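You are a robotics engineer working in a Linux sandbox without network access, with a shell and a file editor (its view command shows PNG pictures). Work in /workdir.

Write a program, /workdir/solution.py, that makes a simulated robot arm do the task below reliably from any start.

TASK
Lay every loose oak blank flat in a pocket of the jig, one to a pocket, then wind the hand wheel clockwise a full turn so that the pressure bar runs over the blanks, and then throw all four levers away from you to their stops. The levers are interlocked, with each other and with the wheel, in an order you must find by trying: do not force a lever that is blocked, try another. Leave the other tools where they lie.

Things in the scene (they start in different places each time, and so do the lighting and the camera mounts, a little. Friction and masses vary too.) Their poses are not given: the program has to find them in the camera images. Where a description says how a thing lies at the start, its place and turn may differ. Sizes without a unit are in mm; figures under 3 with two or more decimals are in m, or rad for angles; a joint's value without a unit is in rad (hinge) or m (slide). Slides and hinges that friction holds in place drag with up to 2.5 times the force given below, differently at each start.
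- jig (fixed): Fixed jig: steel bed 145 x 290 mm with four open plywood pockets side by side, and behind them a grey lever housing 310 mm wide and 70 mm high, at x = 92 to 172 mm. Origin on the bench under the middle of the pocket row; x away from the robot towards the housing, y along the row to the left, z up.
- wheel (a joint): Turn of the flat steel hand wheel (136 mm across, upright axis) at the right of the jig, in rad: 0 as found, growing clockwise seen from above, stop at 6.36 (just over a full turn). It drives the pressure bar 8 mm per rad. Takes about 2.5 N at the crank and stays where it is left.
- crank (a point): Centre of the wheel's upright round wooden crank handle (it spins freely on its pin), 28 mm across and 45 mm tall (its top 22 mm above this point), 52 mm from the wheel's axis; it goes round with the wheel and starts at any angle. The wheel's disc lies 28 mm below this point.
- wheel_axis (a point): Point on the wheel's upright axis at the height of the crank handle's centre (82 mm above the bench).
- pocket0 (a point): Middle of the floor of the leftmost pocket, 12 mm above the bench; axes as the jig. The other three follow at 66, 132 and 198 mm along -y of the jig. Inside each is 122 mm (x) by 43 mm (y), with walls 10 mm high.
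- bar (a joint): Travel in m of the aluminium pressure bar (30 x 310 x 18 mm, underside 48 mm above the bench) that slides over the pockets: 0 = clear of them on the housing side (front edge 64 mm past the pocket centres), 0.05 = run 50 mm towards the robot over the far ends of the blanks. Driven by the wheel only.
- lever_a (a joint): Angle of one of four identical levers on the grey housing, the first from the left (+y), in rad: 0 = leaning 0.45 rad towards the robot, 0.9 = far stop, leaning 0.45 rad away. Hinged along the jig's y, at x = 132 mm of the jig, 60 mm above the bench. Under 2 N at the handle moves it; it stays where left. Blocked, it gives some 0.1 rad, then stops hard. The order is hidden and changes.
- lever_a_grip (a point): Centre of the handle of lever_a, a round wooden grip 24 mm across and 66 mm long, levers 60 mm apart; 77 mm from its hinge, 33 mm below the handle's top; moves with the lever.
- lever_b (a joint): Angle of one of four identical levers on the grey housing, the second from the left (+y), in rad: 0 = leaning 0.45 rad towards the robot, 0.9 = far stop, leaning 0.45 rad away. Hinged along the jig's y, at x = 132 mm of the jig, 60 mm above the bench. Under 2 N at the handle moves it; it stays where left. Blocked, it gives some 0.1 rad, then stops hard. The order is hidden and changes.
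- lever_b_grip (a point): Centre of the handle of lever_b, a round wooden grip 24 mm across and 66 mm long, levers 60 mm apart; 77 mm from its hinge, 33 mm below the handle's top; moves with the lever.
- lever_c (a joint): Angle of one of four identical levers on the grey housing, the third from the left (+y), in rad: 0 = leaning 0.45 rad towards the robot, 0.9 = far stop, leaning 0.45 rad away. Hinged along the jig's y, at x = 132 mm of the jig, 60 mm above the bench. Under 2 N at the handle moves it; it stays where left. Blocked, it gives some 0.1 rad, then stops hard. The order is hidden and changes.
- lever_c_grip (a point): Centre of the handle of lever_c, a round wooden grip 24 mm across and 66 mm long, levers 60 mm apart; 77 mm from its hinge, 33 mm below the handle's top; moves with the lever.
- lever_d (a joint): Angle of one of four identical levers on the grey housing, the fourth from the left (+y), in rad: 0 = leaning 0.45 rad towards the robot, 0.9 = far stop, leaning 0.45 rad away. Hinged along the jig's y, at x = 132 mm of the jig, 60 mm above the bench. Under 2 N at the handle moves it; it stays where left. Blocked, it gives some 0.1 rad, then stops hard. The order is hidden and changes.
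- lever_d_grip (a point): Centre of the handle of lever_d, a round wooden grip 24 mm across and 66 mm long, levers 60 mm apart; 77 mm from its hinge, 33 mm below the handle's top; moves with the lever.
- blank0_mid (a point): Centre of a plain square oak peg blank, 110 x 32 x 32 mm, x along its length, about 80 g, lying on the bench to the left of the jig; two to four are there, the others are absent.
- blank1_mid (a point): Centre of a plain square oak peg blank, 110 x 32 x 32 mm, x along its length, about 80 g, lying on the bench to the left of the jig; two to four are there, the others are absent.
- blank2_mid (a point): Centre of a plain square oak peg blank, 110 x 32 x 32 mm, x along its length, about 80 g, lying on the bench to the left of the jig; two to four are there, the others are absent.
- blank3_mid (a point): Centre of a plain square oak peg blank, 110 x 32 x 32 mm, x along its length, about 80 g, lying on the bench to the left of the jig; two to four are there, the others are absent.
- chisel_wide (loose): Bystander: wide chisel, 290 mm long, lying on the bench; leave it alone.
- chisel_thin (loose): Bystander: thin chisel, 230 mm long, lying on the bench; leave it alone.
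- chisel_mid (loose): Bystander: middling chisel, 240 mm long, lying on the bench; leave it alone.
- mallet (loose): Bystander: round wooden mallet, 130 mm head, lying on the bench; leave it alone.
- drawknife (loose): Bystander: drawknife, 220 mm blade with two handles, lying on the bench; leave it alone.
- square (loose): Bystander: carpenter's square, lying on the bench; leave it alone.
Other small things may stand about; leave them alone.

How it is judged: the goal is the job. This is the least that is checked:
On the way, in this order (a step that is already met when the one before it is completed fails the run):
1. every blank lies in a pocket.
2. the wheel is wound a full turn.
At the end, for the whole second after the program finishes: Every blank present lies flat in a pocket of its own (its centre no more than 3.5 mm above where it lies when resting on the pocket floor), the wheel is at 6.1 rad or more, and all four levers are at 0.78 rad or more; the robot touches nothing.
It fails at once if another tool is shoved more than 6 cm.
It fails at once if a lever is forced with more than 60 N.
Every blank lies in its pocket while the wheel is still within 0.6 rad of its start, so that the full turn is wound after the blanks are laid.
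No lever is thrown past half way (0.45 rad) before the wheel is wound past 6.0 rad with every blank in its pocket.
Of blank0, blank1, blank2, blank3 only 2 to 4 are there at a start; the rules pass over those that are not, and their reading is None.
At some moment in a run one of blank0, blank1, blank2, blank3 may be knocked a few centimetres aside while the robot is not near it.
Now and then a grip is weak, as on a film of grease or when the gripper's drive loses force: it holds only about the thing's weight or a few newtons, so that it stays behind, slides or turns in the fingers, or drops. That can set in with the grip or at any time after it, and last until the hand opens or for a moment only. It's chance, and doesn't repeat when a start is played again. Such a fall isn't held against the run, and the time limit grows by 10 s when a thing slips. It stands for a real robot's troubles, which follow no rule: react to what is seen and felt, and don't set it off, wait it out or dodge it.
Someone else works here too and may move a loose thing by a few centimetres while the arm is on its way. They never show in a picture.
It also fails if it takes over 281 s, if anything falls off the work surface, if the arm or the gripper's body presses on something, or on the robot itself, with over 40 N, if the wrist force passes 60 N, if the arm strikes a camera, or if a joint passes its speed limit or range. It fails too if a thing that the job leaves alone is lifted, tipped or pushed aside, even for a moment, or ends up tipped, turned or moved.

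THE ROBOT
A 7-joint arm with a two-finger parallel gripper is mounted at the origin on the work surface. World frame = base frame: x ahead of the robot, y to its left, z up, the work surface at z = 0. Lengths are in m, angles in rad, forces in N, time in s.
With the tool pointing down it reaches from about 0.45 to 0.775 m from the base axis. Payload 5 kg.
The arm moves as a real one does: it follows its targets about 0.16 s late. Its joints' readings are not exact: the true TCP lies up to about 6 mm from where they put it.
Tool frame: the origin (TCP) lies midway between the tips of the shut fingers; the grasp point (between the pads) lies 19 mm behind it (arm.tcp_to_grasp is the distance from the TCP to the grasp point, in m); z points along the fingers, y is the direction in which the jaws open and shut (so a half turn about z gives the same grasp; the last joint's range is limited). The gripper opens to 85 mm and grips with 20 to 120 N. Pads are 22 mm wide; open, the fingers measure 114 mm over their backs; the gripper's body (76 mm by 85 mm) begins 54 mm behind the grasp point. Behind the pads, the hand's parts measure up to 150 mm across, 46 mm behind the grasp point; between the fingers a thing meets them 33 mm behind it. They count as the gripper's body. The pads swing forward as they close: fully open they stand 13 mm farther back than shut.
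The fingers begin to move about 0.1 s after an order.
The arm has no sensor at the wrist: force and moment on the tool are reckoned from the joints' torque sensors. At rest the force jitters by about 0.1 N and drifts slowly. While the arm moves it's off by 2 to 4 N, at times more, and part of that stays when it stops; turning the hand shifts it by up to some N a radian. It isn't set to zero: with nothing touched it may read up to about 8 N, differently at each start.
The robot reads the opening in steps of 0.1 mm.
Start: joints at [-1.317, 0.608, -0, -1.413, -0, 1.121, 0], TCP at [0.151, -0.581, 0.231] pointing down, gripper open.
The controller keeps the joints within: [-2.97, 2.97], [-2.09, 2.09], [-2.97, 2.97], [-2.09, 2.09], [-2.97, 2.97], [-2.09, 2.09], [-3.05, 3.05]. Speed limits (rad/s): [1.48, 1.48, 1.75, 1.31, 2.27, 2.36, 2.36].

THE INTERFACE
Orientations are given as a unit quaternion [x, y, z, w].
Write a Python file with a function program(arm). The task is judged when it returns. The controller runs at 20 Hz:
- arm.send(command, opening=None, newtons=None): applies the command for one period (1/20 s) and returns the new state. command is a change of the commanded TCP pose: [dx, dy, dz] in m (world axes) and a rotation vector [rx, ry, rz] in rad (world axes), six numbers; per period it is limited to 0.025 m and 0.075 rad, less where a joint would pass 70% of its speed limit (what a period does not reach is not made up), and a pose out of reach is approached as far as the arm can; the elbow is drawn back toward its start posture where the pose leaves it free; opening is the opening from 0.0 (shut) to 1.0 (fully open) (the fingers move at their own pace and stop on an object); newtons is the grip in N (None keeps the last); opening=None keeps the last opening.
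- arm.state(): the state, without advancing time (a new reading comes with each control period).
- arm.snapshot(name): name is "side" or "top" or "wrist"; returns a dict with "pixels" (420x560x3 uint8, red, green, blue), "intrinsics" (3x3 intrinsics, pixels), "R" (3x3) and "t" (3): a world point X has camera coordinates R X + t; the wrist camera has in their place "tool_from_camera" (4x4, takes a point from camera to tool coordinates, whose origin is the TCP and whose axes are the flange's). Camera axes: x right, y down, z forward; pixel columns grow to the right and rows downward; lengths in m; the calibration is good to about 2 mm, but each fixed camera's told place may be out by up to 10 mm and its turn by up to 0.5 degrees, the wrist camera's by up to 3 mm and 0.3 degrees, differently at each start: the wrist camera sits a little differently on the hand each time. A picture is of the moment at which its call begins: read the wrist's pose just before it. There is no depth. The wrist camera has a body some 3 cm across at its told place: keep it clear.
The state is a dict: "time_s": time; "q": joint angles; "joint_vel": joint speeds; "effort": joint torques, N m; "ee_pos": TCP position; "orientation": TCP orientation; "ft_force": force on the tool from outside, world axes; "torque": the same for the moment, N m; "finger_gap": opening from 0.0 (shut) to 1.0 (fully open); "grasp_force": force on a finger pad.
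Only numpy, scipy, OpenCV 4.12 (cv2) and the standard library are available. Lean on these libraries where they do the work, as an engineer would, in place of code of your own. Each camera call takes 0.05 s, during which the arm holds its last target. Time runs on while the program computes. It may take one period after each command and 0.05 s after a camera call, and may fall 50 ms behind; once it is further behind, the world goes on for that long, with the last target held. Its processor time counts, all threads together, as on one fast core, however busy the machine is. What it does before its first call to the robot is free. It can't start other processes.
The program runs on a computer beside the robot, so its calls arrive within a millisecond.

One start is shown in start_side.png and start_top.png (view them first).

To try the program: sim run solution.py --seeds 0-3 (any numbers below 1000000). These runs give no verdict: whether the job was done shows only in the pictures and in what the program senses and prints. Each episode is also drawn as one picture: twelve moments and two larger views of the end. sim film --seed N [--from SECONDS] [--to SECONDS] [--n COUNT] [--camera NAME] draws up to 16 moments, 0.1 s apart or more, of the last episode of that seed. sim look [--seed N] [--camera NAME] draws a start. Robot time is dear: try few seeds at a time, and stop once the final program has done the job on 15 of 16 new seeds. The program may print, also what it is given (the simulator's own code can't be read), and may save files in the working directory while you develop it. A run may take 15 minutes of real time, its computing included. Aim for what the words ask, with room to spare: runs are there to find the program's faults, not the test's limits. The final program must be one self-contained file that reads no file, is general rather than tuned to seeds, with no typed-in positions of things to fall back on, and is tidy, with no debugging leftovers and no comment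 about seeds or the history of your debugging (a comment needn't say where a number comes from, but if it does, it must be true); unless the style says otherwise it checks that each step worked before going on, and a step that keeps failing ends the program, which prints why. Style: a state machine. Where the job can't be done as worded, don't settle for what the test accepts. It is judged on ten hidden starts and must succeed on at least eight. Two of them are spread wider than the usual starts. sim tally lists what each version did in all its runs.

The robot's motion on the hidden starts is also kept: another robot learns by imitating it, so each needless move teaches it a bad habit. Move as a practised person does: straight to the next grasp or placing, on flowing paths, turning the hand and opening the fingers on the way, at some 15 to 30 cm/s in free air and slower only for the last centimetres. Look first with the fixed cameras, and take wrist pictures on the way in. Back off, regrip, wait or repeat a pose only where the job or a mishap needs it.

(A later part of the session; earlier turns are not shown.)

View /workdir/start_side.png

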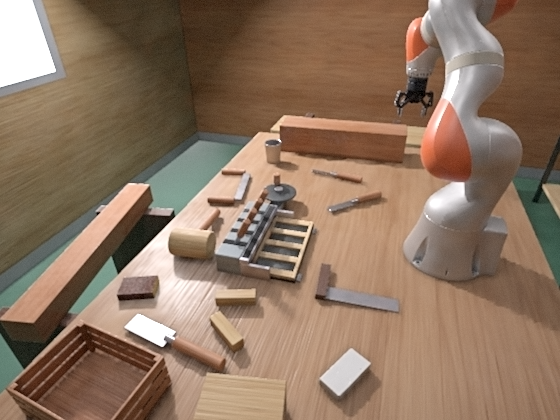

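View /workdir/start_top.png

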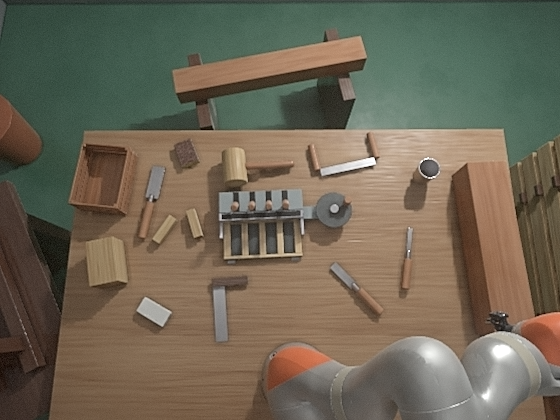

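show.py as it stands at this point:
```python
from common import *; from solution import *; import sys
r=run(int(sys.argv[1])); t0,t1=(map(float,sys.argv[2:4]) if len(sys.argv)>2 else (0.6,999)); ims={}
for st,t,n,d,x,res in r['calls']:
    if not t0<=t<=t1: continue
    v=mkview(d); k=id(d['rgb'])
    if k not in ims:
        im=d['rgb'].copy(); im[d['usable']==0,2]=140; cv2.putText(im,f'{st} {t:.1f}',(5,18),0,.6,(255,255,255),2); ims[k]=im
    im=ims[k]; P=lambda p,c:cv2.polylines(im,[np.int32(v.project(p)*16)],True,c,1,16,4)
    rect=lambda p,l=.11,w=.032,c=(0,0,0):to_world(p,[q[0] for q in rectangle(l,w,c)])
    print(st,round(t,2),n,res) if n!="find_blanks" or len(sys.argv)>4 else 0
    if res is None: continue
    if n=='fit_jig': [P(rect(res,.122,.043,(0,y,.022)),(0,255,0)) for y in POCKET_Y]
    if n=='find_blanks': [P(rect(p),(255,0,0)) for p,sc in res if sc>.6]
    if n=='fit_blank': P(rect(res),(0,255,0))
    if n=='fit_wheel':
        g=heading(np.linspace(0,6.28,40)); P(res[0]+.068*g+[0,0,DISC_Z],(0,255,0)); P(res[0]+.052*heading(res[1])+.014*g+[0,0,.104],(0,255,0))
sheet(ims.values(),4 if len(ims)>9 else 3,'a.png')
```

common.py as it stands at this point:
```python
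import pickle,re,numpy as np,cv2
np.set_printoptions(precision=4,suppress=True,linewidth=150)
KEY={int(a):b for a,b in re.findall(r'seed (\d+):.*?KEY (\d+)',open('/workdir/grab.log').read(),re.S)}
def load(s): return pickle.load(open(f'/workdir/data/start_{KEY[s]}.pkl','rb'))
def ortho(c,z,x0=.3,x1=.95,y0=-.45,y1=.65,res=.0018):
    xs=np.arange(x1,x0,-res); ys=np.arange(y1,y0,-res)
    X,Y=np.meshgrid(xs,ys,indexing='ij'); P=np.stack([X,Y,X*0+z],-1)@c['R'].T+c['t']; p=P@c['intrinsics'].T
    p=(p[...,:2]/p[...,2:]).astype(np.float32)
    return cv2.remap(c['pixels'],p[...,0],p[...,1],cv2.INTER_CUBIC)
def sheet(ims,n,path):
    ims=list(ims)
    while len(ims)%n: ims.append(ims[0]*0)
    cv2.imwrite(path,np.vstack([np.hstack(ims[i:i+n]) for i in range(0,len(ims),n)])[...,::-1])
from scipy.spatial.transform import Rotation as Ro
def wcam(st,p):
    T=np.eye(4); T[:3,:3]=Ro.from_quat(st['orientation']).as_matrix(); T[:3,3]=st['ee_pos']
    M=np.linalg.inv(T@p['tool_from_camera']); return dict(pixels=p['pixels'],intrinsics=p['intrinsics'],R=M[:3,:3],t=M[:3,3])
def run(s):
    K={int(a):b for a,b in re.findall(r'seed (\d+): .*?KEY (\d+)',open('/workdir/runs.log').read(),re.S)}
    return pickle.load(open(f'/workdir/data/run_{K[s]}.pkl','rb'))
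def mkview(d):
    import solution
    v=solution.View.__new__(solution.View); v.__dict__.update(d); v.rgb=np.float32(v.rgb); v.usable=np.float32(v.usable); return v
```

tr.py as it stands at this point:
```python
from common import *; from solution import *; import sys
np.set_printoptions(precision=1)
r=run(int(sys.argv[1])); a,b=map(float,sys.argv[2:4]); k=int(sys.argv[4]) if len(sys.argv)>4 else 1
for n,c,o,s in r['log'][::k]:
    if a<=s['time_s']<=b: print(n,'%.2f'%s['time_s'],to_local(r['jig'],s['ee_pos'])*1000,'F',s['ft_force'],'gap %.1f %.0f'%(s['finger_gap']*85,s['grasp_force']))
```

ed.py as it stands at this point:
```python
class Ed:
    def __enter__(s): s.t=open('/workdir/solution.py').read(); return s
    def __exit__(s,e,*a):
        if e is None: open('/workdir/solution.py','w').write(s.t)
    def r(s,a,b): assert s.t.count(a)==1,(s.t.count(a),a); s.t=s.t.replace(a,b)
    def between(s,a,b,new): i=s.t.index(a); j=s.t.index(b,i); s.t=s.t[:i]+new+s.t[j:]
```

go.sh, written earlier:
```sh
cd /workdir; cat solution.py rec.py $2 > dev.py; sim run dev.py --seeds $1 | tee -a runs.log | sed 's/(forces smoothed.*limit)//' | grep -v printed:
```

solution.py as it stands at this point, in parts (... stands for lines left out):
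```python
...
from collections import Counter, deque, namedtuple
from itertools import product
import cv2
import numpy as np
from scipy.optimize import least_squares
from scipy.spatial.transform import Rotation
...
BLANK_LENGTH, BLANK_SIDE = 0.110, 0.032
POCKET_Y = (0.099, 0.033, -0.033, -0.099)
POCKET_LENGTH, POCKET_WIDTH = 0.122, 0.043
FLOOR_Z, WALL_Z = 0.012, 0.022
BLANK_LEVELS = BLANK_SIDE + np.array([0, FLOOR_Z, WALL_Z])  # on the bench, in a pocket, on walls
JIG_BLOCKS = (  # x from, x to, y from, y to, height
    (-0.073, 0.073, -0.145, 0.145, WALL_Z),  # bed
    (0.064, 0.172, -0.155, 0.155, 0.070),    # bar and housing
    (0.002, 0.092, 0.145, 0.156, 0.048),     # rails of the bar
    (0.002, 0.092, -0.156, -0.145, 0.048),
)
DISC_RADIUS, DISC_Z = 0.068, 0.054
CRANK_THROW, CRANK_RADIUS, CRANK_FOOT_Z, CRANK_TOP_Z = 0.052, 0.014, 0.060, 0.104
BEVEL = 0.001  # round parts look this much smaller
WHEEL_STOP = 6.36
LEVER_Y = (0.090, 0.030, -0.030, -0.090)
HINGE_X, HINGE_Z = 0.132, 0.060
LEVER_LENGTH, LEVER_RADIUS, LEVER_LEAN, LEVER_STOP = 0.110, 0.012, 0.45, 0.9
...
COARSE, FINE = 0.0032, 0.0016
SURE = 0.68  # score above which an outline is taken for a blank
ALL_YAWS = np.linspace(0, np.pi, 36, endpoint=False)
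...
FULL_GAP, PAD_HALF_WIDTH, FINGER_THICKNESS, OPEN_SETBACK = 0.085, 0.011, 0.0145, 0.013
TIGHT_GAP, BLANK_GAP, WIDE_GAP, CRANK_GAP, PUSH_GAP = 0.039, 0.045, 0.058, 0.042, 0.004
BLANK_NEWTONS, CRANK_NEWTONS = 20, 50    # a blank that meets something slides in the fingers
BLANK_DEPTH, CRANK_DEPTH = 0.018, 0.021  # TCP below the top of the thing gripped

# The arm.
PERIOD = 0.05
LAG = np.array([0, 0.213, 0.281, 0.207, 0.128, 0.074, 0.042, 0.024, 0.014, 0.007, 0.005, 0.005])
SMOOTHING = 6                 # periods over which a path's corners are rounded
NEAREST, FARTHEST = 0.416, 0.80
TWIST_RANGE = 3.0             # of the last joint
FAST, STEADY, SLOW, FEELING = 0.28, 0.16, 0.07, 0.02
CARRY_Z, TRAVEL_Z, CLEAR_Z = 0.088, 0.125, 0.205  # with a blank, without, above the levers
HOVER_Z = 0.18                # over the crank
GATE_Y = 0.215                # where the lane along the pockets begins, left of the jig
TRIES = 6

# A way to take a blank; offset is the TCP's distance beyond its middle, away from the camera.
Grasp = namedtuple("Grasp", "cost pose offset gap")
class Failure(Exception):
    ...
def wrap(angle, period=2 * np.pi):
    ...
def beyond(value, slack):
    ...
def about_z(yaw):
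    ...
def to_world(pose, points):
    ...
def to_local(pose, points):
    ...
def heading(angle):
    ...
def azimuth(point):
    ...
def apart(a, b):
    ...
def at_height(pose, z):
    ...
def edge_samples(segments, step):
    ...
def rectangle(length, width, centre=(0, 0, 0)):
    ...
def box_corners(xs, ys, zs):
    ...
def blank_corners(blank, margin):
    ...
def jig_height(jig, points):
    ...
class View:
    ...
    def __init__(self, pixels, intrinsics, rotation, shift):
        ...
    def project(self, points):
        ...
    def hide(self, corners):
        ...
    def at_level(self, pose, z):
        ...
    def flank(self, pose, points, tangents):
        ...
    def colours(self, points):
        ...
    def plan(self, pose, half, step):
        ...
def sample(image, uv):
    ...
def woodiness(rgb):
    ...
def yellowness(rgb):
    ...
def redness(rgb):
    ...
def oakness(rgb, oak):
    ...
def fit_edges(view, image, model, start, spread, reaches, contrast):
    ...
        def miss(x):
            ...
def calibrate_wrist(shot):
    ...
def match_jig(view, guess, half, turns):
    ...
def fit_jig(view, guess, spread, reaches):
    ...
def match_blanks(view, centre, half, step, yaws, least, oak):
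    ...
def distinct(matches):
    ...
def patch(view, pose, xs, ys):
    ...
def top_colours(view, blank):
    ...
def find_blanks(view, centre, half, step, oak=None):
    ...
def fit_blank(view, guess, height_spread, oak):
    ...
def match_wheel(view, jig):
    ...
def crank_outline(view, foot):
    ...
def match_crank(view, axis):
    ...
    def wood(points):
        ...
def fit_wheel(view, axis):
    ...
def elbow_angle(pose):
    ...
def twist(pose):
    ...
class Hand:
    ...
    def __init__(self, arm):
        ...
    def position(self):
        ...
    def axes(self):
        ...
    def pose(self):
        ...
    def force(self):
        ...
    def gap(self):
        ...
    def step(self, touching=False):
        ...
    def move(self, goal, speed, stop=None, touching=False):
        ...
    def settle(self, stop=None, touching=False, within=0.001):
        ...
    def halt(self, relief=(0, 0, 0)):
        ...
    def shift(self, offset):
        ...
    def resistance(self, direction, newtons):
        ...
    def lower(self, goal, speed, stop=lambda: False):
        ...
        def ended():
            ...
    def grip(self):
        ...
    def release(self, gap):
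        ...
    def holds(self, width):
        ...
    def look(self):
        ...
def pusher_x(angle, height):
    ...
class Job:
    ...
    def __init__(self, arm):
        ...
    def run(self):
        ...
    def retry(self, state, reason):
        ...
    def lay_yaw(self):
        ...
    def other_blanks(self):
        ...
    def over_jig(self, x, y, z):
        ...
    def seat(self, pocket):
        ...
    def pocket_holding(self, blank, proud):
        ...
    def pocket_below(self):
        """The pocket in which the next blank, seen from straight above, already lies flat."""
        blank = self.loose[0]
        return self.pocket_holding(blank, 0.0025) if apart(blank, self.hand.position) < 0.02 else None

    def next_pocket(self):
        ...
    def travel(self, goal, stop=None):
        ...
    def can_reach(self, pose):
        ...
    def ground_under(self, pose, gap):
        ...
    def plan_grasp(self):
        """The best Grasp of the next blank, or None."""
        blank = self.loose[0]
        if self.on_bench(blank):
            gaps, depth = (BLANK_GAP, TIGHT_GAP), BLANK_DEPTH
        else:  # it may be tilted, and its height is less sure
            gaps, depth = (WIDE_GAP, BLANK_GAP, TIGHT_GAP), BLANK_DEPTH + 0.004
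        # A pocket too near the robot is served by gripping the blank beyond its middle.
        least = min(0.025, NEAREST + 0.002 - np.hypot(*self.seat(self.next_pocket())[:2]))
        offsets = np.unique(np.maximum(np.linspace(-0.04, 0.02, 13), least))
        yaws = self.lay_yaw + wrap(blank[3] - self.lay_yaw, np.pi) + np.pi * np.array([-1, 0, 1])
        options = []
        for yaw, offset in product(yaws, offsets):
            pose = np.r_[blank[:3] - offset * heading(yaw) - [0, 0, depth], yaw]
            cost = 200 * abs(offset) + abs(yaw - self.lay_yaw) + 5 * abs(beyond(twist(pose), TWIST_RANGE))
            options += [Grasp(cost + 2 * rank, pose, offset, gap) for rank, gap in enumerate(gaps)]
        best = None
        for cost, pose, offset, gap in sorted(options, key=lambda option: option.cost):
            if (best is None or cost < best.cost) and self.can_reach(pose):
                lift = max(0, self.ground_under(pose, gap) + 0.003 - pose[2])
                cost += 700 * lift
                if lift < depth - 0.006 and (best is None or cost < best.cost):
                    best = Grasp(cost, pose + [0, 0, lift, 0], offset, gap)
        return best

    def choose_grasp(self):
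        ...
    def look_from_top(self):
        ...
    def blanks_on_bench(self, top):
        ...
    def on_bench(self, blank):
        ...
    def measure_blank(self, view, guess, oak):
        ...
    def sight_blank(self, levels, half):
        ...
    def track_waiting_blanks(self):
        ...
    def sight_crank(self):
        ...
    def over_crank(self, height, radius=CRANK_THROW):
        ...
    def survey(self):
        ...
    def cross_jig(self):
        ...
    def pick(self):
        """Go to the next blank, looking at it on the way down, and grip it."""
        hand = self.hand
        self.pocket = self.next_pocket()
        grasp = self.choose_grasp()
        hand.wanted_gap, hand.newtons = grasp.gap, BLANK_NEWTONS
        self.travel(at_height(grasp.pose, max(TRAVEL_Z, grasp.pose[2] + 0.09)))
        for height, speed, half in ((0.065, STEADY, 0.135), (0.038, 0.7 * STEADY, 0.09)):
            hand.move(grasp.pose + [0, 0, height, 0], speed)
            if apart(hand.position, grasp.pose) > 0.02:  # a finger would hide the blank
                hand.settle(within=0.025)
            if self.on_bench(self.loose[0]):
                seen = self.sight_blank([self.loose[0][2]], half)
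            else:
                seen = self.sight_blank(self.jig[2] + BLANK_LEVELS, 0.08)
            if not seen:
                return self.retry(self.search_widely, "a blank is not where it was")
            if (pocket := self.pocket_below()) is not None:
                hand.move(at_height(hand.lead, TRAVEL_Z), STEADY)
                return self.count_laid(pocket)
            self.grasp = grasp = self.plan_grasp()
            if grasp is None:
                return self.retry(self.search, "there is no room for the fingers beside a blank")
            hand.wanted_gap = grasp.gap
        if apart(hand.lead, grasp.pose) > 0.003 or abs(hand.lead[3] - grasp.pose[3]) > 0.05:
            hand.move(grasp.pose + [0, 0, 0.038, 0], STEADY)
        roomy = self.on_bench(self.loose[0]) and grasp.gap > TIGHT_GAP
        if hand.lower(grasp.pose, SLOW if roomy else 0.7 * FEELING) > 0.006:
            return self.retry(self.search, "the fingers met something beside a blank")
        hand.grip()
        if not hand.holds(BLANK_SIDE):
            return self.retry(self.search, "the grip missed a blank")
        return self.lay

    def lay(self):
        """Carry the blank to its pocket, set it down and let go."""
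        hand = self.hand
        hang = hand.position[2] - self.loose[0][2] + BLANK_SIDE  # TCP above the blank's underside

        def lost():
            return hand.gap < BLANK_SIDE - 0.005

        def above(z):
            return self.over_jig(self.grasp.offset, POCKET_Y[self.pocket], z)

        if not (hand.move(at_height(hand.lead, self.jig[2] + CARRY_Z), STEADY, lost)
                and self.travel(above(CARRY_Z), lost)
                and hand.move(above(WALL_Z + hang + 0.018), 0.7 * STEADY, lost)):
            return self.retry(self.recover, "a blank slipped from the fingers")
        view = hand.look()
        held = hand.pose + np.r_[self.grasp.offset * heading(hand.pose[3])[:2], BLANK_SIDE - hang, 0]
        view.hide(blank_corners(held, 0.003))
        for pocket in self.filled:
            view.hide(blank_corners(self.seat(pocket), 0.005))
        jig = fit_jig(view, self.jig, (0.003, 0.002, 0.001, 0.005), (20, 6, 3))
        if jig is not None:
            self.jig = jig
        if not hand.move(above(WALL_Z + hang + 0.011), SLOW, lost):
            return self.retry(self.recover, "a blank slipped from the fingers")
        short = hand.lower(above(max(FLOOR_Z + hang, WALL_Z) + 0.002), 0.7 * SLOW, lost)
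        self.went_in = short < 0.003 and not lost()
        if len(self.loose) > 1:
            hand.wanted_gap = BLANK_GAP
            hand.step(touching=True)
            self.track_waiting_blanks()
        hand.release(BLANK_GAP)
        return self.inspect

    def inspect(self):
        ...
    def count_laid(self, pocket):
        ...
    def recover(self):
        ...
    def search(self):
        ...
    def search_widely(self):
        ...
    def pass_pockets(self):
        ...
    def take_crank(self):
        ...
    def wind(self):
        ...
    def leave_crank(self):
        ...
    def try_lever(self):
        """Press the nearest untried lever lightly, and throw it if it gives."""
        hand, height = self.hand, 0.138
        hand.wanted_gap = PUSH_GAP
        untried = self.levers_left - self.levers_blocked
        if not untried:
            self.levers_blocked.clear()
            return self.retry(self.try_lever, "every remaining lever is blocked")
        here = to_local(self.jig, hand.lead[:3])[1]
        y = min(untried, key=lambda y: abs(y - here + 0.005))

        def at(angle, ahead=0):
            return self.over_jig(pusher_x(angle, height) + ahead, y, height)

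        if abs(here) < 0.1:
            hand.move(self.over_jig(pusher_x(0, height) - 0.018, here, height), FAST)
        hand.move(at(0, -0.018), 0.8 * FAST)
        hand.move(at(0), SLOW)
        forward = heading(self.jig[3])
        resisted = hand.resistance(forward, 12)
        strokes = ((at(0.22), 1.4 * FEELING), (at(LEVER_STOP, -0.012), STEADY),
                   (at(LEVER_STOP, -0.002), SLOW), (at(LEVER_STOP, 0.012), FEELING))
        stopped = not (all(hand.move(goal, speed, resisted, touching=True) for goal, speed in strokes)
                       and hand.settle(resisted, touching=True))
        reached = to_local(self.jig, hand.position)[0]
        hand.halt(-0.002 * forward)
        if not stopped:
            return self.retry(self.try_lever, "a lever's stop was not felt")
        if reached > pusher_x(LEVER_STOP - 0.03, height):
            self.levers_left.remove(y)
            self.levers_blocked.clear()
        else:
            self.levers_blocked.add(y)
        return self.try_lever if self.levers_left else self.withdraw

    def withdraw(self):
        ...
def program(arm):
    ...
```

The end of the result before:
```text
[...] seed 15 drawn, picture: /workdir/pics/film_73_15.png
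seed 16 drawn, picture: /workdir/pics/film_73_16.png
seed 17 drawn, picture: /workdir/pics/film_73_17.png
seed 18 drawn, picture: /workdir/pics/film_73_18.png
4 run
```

```bash
cd /workdir; python3 show.py 12 35.6 42; mv a.png c.png; python3 show.py 15 15.5 33.4; mv a.png d.png;python3 show.py 18 42 54.2;  python3 -c "
from common import *; from solution import *
cv2.imwrite('a.png',np.vstack([cv2.imread(x+'.png') for x in 'cda']))
for s in(12,15):
    r=run(s); b=[c for c in r['calls'] if c[2]=='fit_blank'][-1][5]; print(to_local(r['jig'],b[:3]),b[3]-r['jig'][3])
L=run(18)['log']; i=np.argmax([np.linalg.norm(l[3]['ft_force']) for l in L]); t=L[i][3]['time_s']; import os; os.system(f'python3 tr.py 18 {t-.3} {t+.2}')"
```

View /workdir/a.png

```text
search_widely 37.02 fit_blank [0.5428 0.1369 0.0619 0.0647]
search_widely 16.62 fit_blank [0.4563 0.067  0.0561 0.0394]
search 42.69 fit_blank [0.4983 0.034  0.0679 0.0172]
pick 43.04 fit_blank [0.494  0.033  0.0737 0.0134]
pick 43.34 fit_blank [0.4962 0.0326 0.0695 0.0151]
search 47.64 fit_blank [0.4958 0.0328 0.0732 0.0101]
pick 47.99 fit_blank [0.4944 0.0329 0.0735 0.0125]
pick 48.29 fit_blank [0.496  0.033  0.0691 0.0128]
lay 52.49 fit_jig None
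inspect 54.04 fit_blank [0.5008 0.0324 0.0533 0.0074]
search 54.14 fit_blank [0.493  0.0319 0.0673 0.0173]
lay 59.39 [-0.3 98.8 43. ] F [ 1.2 -2.1  0.3] gap 31.3 20
lay 59.44 [-0.3 98.8 40.1] F [ 1.4 -1.6 -0.1] gap 31.3 20
lay 59.49 [-0.3 98.8 37.3] F [ 2.1 -1.8  0.5] gap 31.3 20
lay 59.54 [-0.3 98.8 34.8] F [ 2.3 -1.5  0.7] gap 31.3 20
lay 59.59 [-0.3 98.8 32.4] F [ 1.7 -2.8  0.8] gap 31.3 20
lay 59.64 [-0.3 98.8 30.2] F [ 1.3 -2.8  0.5] gap 31.3 20
lay 59.69 [-0.3 98.8 28.6] F [-6.9 -3.2 52.2] gap 31.3 26
lay 59.74 [ 0.  98.7 27.8] F [-5.5 -5.5 49.2] gap 31.3 27
lay 59.79 [-0.  98.8 28.1] F [ 2.3 -2.8  0.5] gap 31.3 21
lay 59.84 [-0.3 98.7 28.8] F [ 2.2 -2.9  0.9] gap 37.2 0
lay 59.89 [-0.4 98.6 29.7] F [ 2.2 -3.   0.9] gap 44.0 0
[0.0012 0.0778 0.0646] -0.01605543615652842
[-0.0008  0.1306  0.058 ] -0.046373228659094434
```

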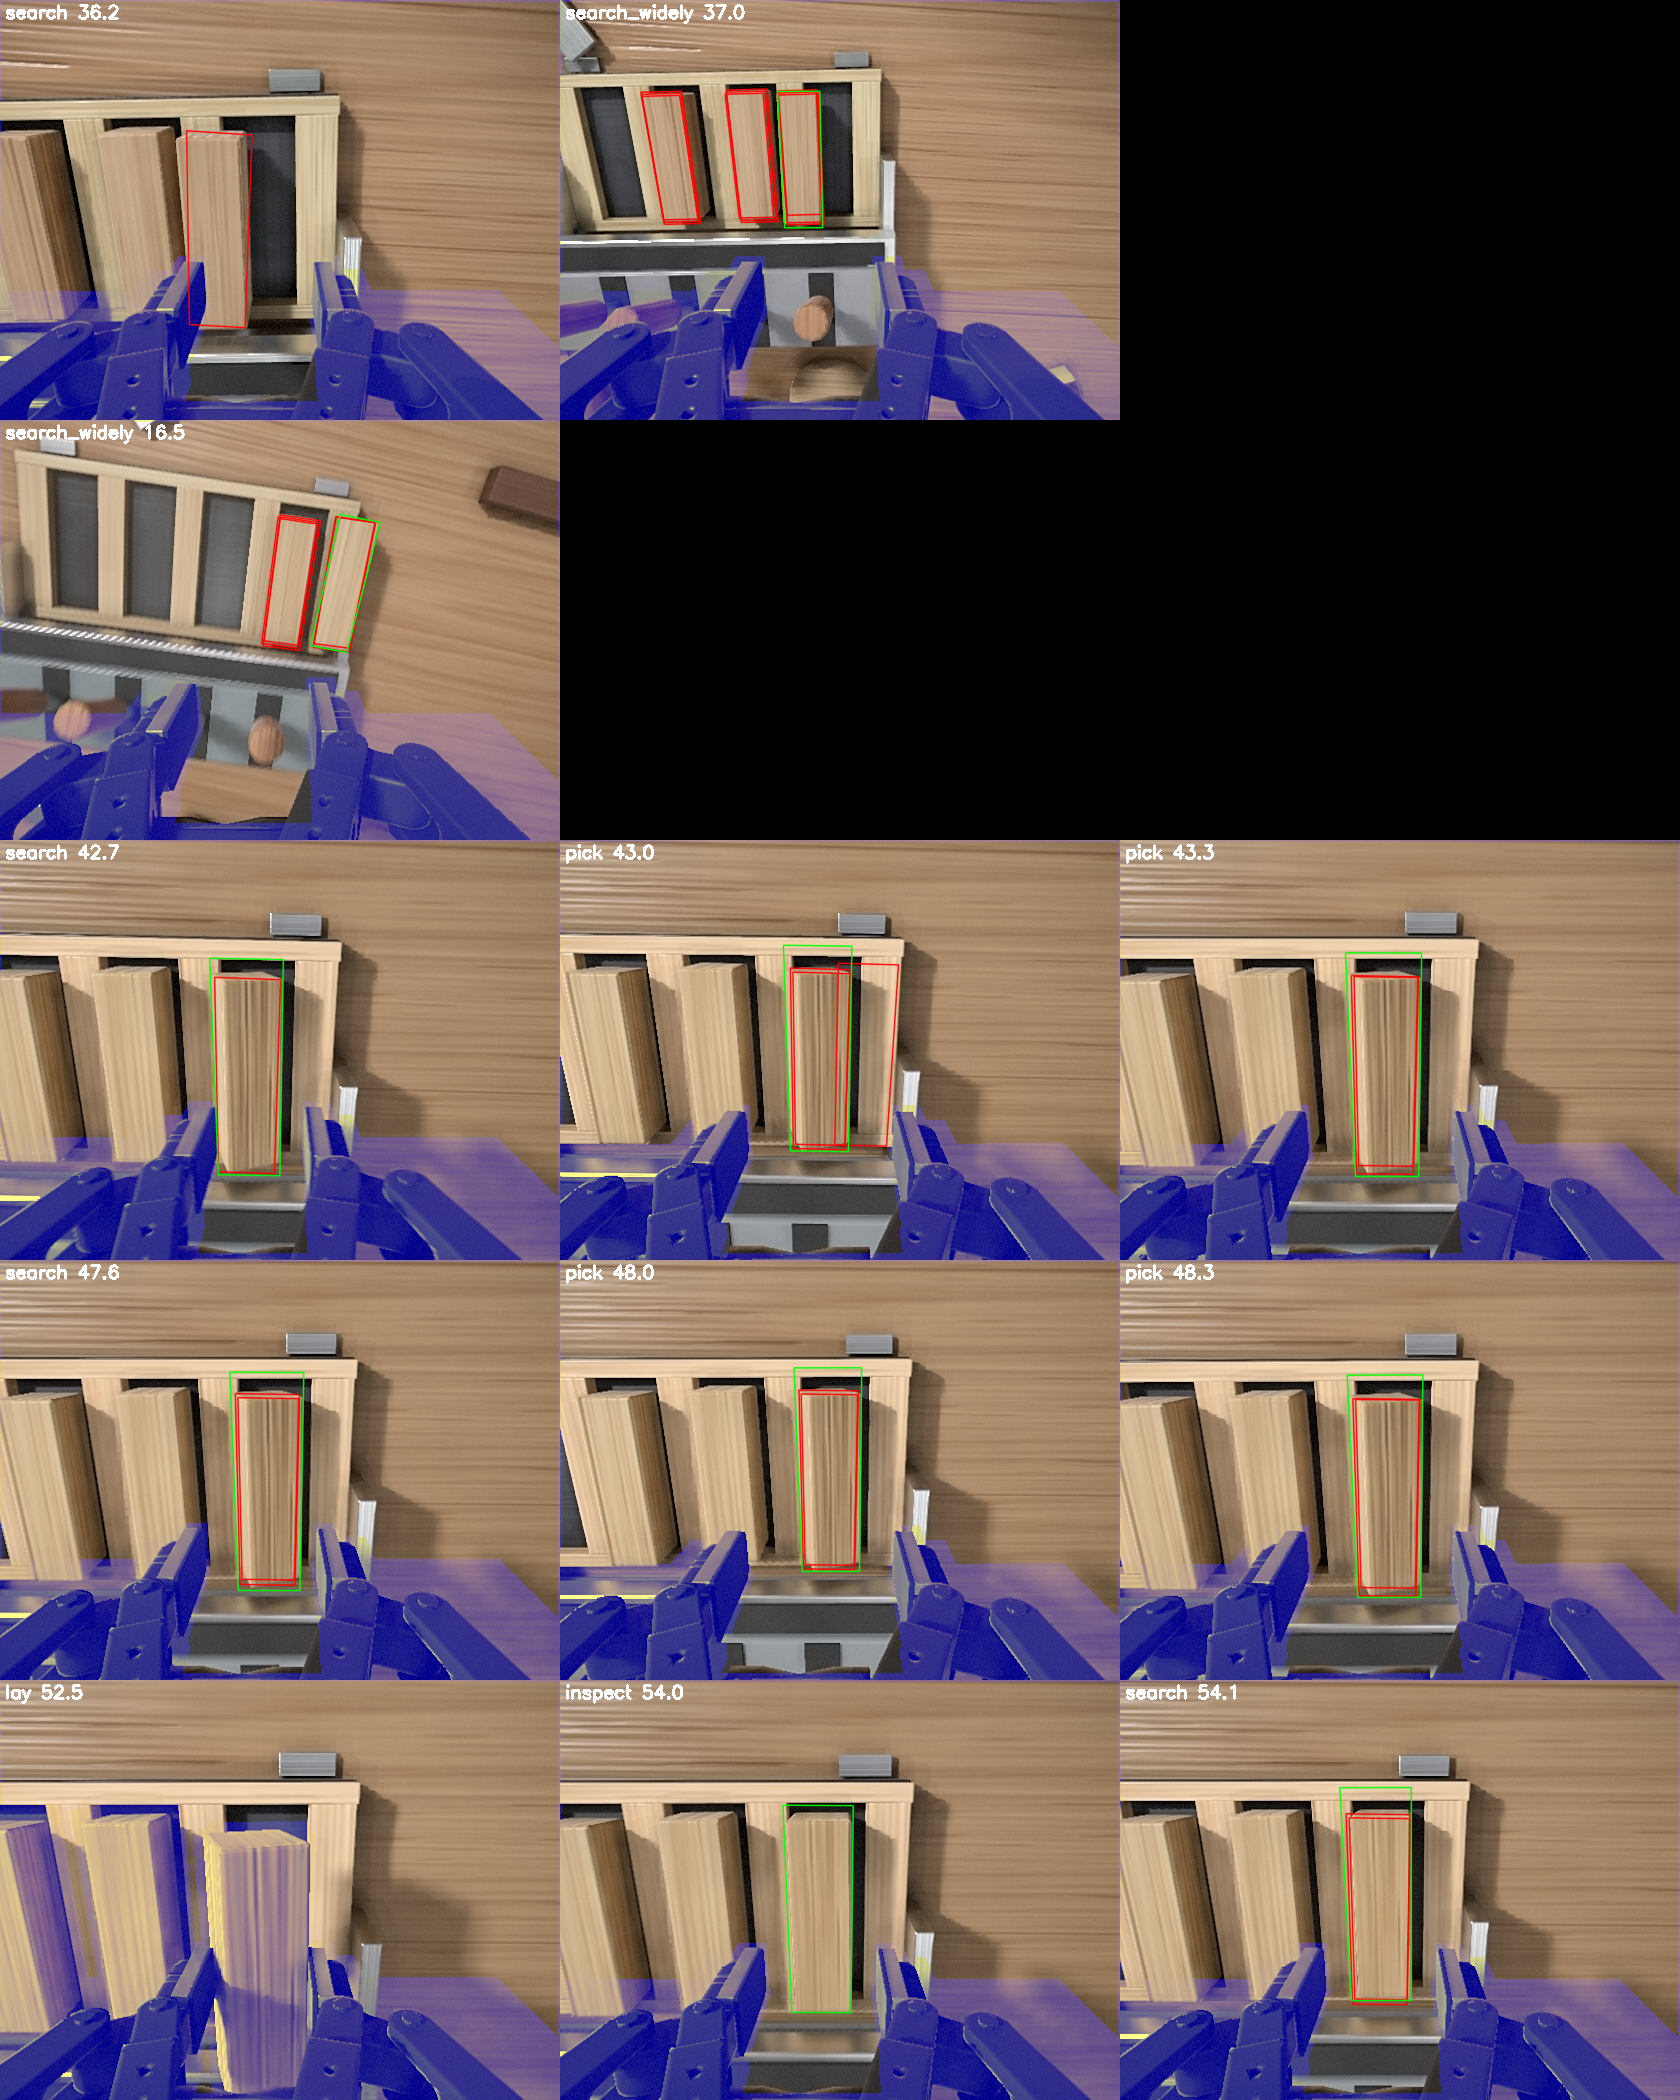

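```bash
cd /workdir; python3 - <<'E'
from ed import Ed
with Ed() as e:
    e.r("self.ground_under(pose, gap) + 0.003","self.ground_under(pose, gap) + 0.001")
    e.r("lift < depth - 0.006","lift < depth - 0.005")
    e.r('''        roomy = self.on_bench(self.loose[0]) and grasp.gap > TIGHT_GAP
        if hand.lower(grasp.pose, SLOW if roomy else 0.7 * FEELING) > 0.006:''','''        blank = self.loose[0]
        roomy = (self.on_bench(blank) and grasp.gap > TIGHT_GAP
                 and np.isclose(grasp.pose[2], blank[2] - BLANK_DEPTH))
        if hand.lower(grasp.pose, SLOW if roomy else CREEP) > 0.006:''')
    e.r("FAST, STEADY, SLOW, FEELING = 0.28, 0.16, 0.07, 0.02","FAST, STEADY, NEARING, SLOW, FEELING, CREEP = 0.28, 0.16, 0.11, 0.07, 0.03, 0.016  # m/s")
    e.t=e.t.replace("0.7 * STEADY","NEARING")
    e.r("1.4 * FEELING","FEELING"); e.r("at(LEVER_STOP, 0.012), FEELING","at(LEVER_STOP, 0.012), CREEP")
    e.r("        short = hand.lower(above(max(FLOOR_Z + hang, WALL_Z) + 0.002), 0.7 * SLOW, lost)","        speed = FEELING if self.on_bench(self.loose[0]) else CREEP\n        short = hand.lower(above(max(FLOOR_Z + hang, WALL_Z) + 0.002), speed, lost)")
    e.r("        if not hand.holds(BLANK_SIDE):","        if not BLANK_SIDE - 0.005 < hand.gap < min(POCKET_WIDTH, grasp.gap) - 0.002:")
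E
cat > h_crank.py <<'E'
_H0=_HOOK
def _HOOK(a,o):
    if _H0: o=_H0(a,o)
    j=a.job
    if j is not None and a.name=='wind' and not hasattr(a,'cs') and j.wound>2.5:
        a.on=1; return .031/.085
    if hasattr(a,'on'): a.cs=1
    return o
E
bash go.sh 12 "h_drop.py h_crank.py"; bash go.sh 15 "h_drop.py h_crank.py"; bash go.sh 19-20 "h_drop.py h_crank.py"
```

```text
seed 12: ran (81.22 s, 0.22 s of it while the program computed)
  peaks : {'wrist_N': 45.04, 'joint_speed': 0.66}; upsets: ['blank1 knocked at 15.7 s']
      DROP at [  7.  123.2  88. ]
    8.5 s: a blank slipped from the fingers
      DROP at [-124.1  256.3   87.9]
    23.2 s: a blank slipped from the fingers
      DROP at [  5.7 157.7  88.1]
    36.4 s: a blank slipped from the fingers
    53.4 s: every remaining lever is blocked
    58.6 s: every remaining lever is blocked
    63.9 s: every remaining lever is blocked
    69.2 s: every remaining lever is blocked
    74.5 s: every remaining lever is blocked
    Stopped in state 'try_lever': every remaining lever is blocked (6 times).
    KEY 5881723 filled {0, 1, 2} maxq7 3.0419 maxq4 1.856
    survey@0.1  | cross_jig@0.2 [547.5  59.8  -3.5  81.9] | pick@3.7  | lay@6.6 [547.5  59.8  -3.5  81.9] | search_widely@8.5  | pick@9.4  | lay@13.6 [547.9  59.7  -2.7  80.6] | inspect@16.5 [-2.4 -1.9 -0.2] | pick@17.2  | lay@21.4 [547.9  59.7  -2.7  80.6] | search_widely@23.2  | pick@24.2  | lay@26.6 [548.   59.3  -2.8  81.4] | inspect@29.9 [ 0.2 -0.   0.6] | pick@30.6  | lay@34.1 [548.   59.3  -2.8  81.4] | search@36.4  | pick@36.8  | pass_pockets@37.4  | take_crank@38.5  | wind@41.2 6.725 | leave_crank@46.4 9.023 | try_lever@48.1 [ 71.9 -90.3] | try_lever@49.3 [ 71.8 -30.3] | try_lever@50.7 [71.8 29.7] | try_lever@52.0 [71.9 89.7] | try_lever@53.4 [71.9 89.7] | try_lever@53.4 [72.  89.6] | try_lever@54.5 [73.1 29.7] | try_lever@55.9 [ 73.1 -30.3] | try_lever@57.3 [ 71.9 -90.3] | try_lever@58.6 [ 71.9 -90.3] | try_lever@58.6 [ 71.9 -90.4] | try_lever@59.7 [ 73.1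 -30.3] | try_lever@61.1 [73.1 29.7] | try_lever@62.5 [73.1 89.7] | try_lever@63.9 [73.1 89.7] | try_lever@63.9 [72.  89.6] | try_lever@65.0 [73.1 29.7] | try_lever@66.4 [ 73.1 -30.3] | try_lever@67.8 [ 71.9 -90.3] | try_lever@69.2 [ 71.9 -90.3] | try_lever@69.2 [ 72.  -90.4] | try_lever@70.3 [ 73.1 -30.3] | try_lever@71.7 [73.1 29.7] | try_lever@73.1 [73.1 89.7] | try_lever@74.5 [73.1 89.7] | try_lever@74.5 [72.1 89.6] | try_lever@75.6 [73.1 29.7] | try_lever@77.0 [ 73.1 -30.3] | try_lever@78.4 [ 71.9 -90.3]
seed 12 drawn, picture: /workdir/pics/film_74_12.png
1 run
seed 15: ran (30.04 s, 0.64 s of it while the program computed)
  peaks : {'wrist_N': 6.87, 'joint_speed': 0.52}
      DROP at [  6.3 137.2  87.9]
    7.5 s: a blank slipped from the fingers
      DROP at [  8.4 164.7  88. ]
    15.7 s: a blank slipped from the fingers
    17.7 s: a blank is not where it was
    19.9 s: a blank is not where it was
    22.0 s: a blank is not where it was
    24.2 s: a blank is not where it was
    26.4 s: a blank is not where it was
    Stopped in state 'pick': a blank is not where it was (6 times).
    KEY 5969659 filled {0} maxq7 2.9930 maxq4 1.936
    survey@0.1  | cross_jig@0.1 [468.3 -63.   -2.   86.1] | pick@3.0  | lay@5.8 [468.3 -63.   -2.   86.1] | search@7.5  | search_widely@7.8  | pick@8.6  | pick@9.6  | lay@13.3 [468.3 -63.   -2.   86.1] | search_widely@15.7  | pick@16.7  | search_widely@17.8  | pick@18.9  | search_widely@19.9  | pick@21.0  | search_widely@22.1  | pick@23.2  | search_widely@24.2  | pick@25.3  | search_widely@26.4 
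seed 15 drawn, picture: /workdir/pics/film_75_15.png
1 run
seed 19: ran (108.0 s, 0.5 s of it while the program computed)
  peaks : {'wrist_N': 45.28, 'joint_speed': 0.62}; upsets: ['blank3 knocked at 12.7 s']
      DROP at [-58.3 244.   87.9]
    7.8 s: a blank slipped from the fingers
    14.6 s: a blank is not seen flat in its pocket
    16.5 s: a blank is not where it was
      DROP at [ 5.6 95.4 88. ]
    31.1 s: a blank slipped from the fingers
      DROP at [  3.  217.9  88. ]
    41.4 s: a blank slipped from the fingers
      DROP at [-56.3 219.2  88. ]
    55.0 s: a blank slipped from the fingers
    73.8 s: the wrist camera does not make out the crank
    79.9 s: every remaining lever is blocked
    85.2 s: every remaining lever is blocked
    90.6 s: every remaining lever is blocked
    95.9 s: every remaining lever is blocked
    101.2 s: every remaining lever is blocked
    Stopped in state 'try_lever': every remaining lever is blocked (6 times).
    KEY 6172111 filled {0, 1, 2, 3} maxq7 3.0379 maxq4 1.890
    survey@0.1  | cross_jig@0.1 [542.8 -93.7   5.6 -43.3] | pick@3.1  | lay@6.0 [542.8 -93.7   5.6 -43.3] | search_widely@7.8  | pick@8.8  | lay@11.2 [536.5 -97.3   1.  -49.1] | inspect@14.1 None | search@14.7  | search_widely@14.8  | pick@15.6  | search_widely@16.5  | pick@17.6  | lay@21.6 [535.9 -96.1  -0.5 -46.9] | inspect@24.3 [-3.5  0.9  0.2] | pick@25.0  | lay@28.9 [535.9 -96.1  -0.5 -46.9] | search_widely@31.1  | pick@32.1  | pick@33.1  | lay@38.0 [535.9 -96.1  -0.5 -46.9] | search_widely@41.4  | pick@42.4  | lay@44.8 [536.1 -97.   -0.6 -45. ] | inspect@48.0 [2.8 0.3 0.8] | pick@48.6  | lay@52.8 [536.1 -97.   -0.6 -45. ] | search_widely@55.0  | pick@56.0  | lay@60.1 [536.1 -97.   -0.6 -45. ] | inspect@63.0 [ 3.1 -0.1 -0.9] | pass_pockets@63.7  | take_crank@64.7  | wind@67.4 6.725 | leave_crank@72.5 6.725 | leave_crank@73.8 8.367 | try_lever@74.4 [ 72.6 -90.3] | try_lever@75.7 [ 73.1 -30.3] | try_lever@77.1 [73.2 29.7] | try_lever@78.5 [73.3 89.8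] | try_lever@79.9 [73.3 89.8] | try_lever@79.9 [73.3 89.7] | try_lever@81.0 [73.2 29.7] | try_lever@82.4 [ 73.2 -30.3] | try_lever@83.8 [ 73.2 -90.3] | try_lever@85.2 [ 73.2 -90.3] | try_lever@85.2 [ 73.3 -90.3] | try_lever@86.4 [ 73.2 -30.3] | try_lever@87.8 [73.1 29.7] | try_lever@89.2 [73.2 89.7] | try_lever@90.6 [73.2 89.7] | try_lever@90.6 [72.1 89.7] | try_lever@91.7 [73.2 29.7] | try_lever@93.1 [ 73.2 -30.3] | try_lever@94.5 [ 73.2 -90.3] | try_lever@95.9 [ 73.2 -90.3] | try_lever@95.9 [ 72.1 -90.2] | try_lever@97.0 [ 73.1 -30.3] | try_lever@98.4 [73.1 29.7] | try_lever@99.8 [73.2 89.7] | try_lever@101.2 [73.2 89.7] | try_lever@101.2 [72.1 89.7] | try_lever@102.3 [72.  29.8] | try_lever@103.6 [ 73.2 -30.3] | try_lever@105.0 [ 73.2 -90.3]
seed 20: ran (71.73 s, 0.23 s of it while the program computed)
  peaks : {'wrist_N': 24.45, 'joint_speed': 0.69}; upsets: ['blank1 was moved 26 mm at 3.6 s']
      DROP at [-31.5 223.   83.8]
    7.3 s: a blank slipped from the fingers
      DROP at [-41.3 239.8  87.9]
    21.6 s: a blank slipped from the fingers
    44.4 s: every remaining lever is blocked
    49.6 s: every remaining lever is blocked
    54.7 s: every remaining lever is blocked
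    59.9 s: every remaining lever is blocked
    65.1 s: every remaining lever is blocked
    Stopped in state 'try_lever': every remaining lever is blocked (6 times).
    KEY 5980165 filled {0, 1} maxq7 3.0435 maxq4 1.867
    survey@0.1  | cross_jig@0.1 [501.5  -0.7  -3.1  49. ] | pick@3.5  | lay@6.2 [501.5  -0.7  -3.1  49. ] | search_widely@7.3  | pick@8.3  | lay@12.4 [502.4  -1.6  -2.8  46.1] | inspect@15.0 [-0.9  0.1  1. ] | pick@15.6  | lay@19.6 [502.4  -1.6  -2.8  46.1] | search_widely@21.6  | pick@22.6  | lay@25.0 [502.6  -2.1  -2.7  45.2] | inspect@27.9 [-0.3  0.1  0.1] | pass_pockets@28.6  | take_crank@29.8  | wind@32.4 6.725 | leave_crank@37.5 9.827 | try_lever@39.1 [ 73.  -90.3] | try_lever@40.4 [ 71.6 -30.3] | try_lever@41.7 [71.7 29.7] | try_lever@43.1 [71.8 89.7] | try_lever@44.4 [71.8 89.7] | try_lever@44.4 [72.  89.7] | try_lever@45.5 [71.7 29.7] | try_lever@46.9 [ 71.7 -30.3] | try_lever@48.2 [ 71.8 -90.3] | try_lever@49.6 [ 71.8 -90.3] | try_lever@49.6 [ 70.6 -90.3] | try_lever@50.6 [ 71.7 -30.3] | try_lever@52.0 [71.7 29.6] | try_lever@53.3 [73.1 89.7] | try_lever@54.7 [73.1 89.7] | try_lever@54.7 [72.  89.7] | try_lever@55.8 [71.7 29.7] | try_lever@57.2 [ 71.7 -30.3] | try_lever@58.5 [ 71.8 -90.3] | try_lever@59.9 [ 71.8 -90.3] | try_lever@59.9 [ 71.9 -90.3] | try_lever@61.0 [ 71.6 -30.3] | try_lever@62.3 [71.7 29.7] | try_lever@63.7 [73.1 89.7] | try_lever@65.1 [73.1 89.7] | try_lever@65.1 [72.  89.7] | try_lever@66.2 [71.7 29.7] | try_lever@67.5 [ 71.7 -30.3] | try_lever@68.9 [ 71.9 -90.3]
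seed 19 drawn, picture: /workdir/pics/film_77_19.png
seed 20 drawn, picture: /workdir/pics/film_77_20.png
2 run
```

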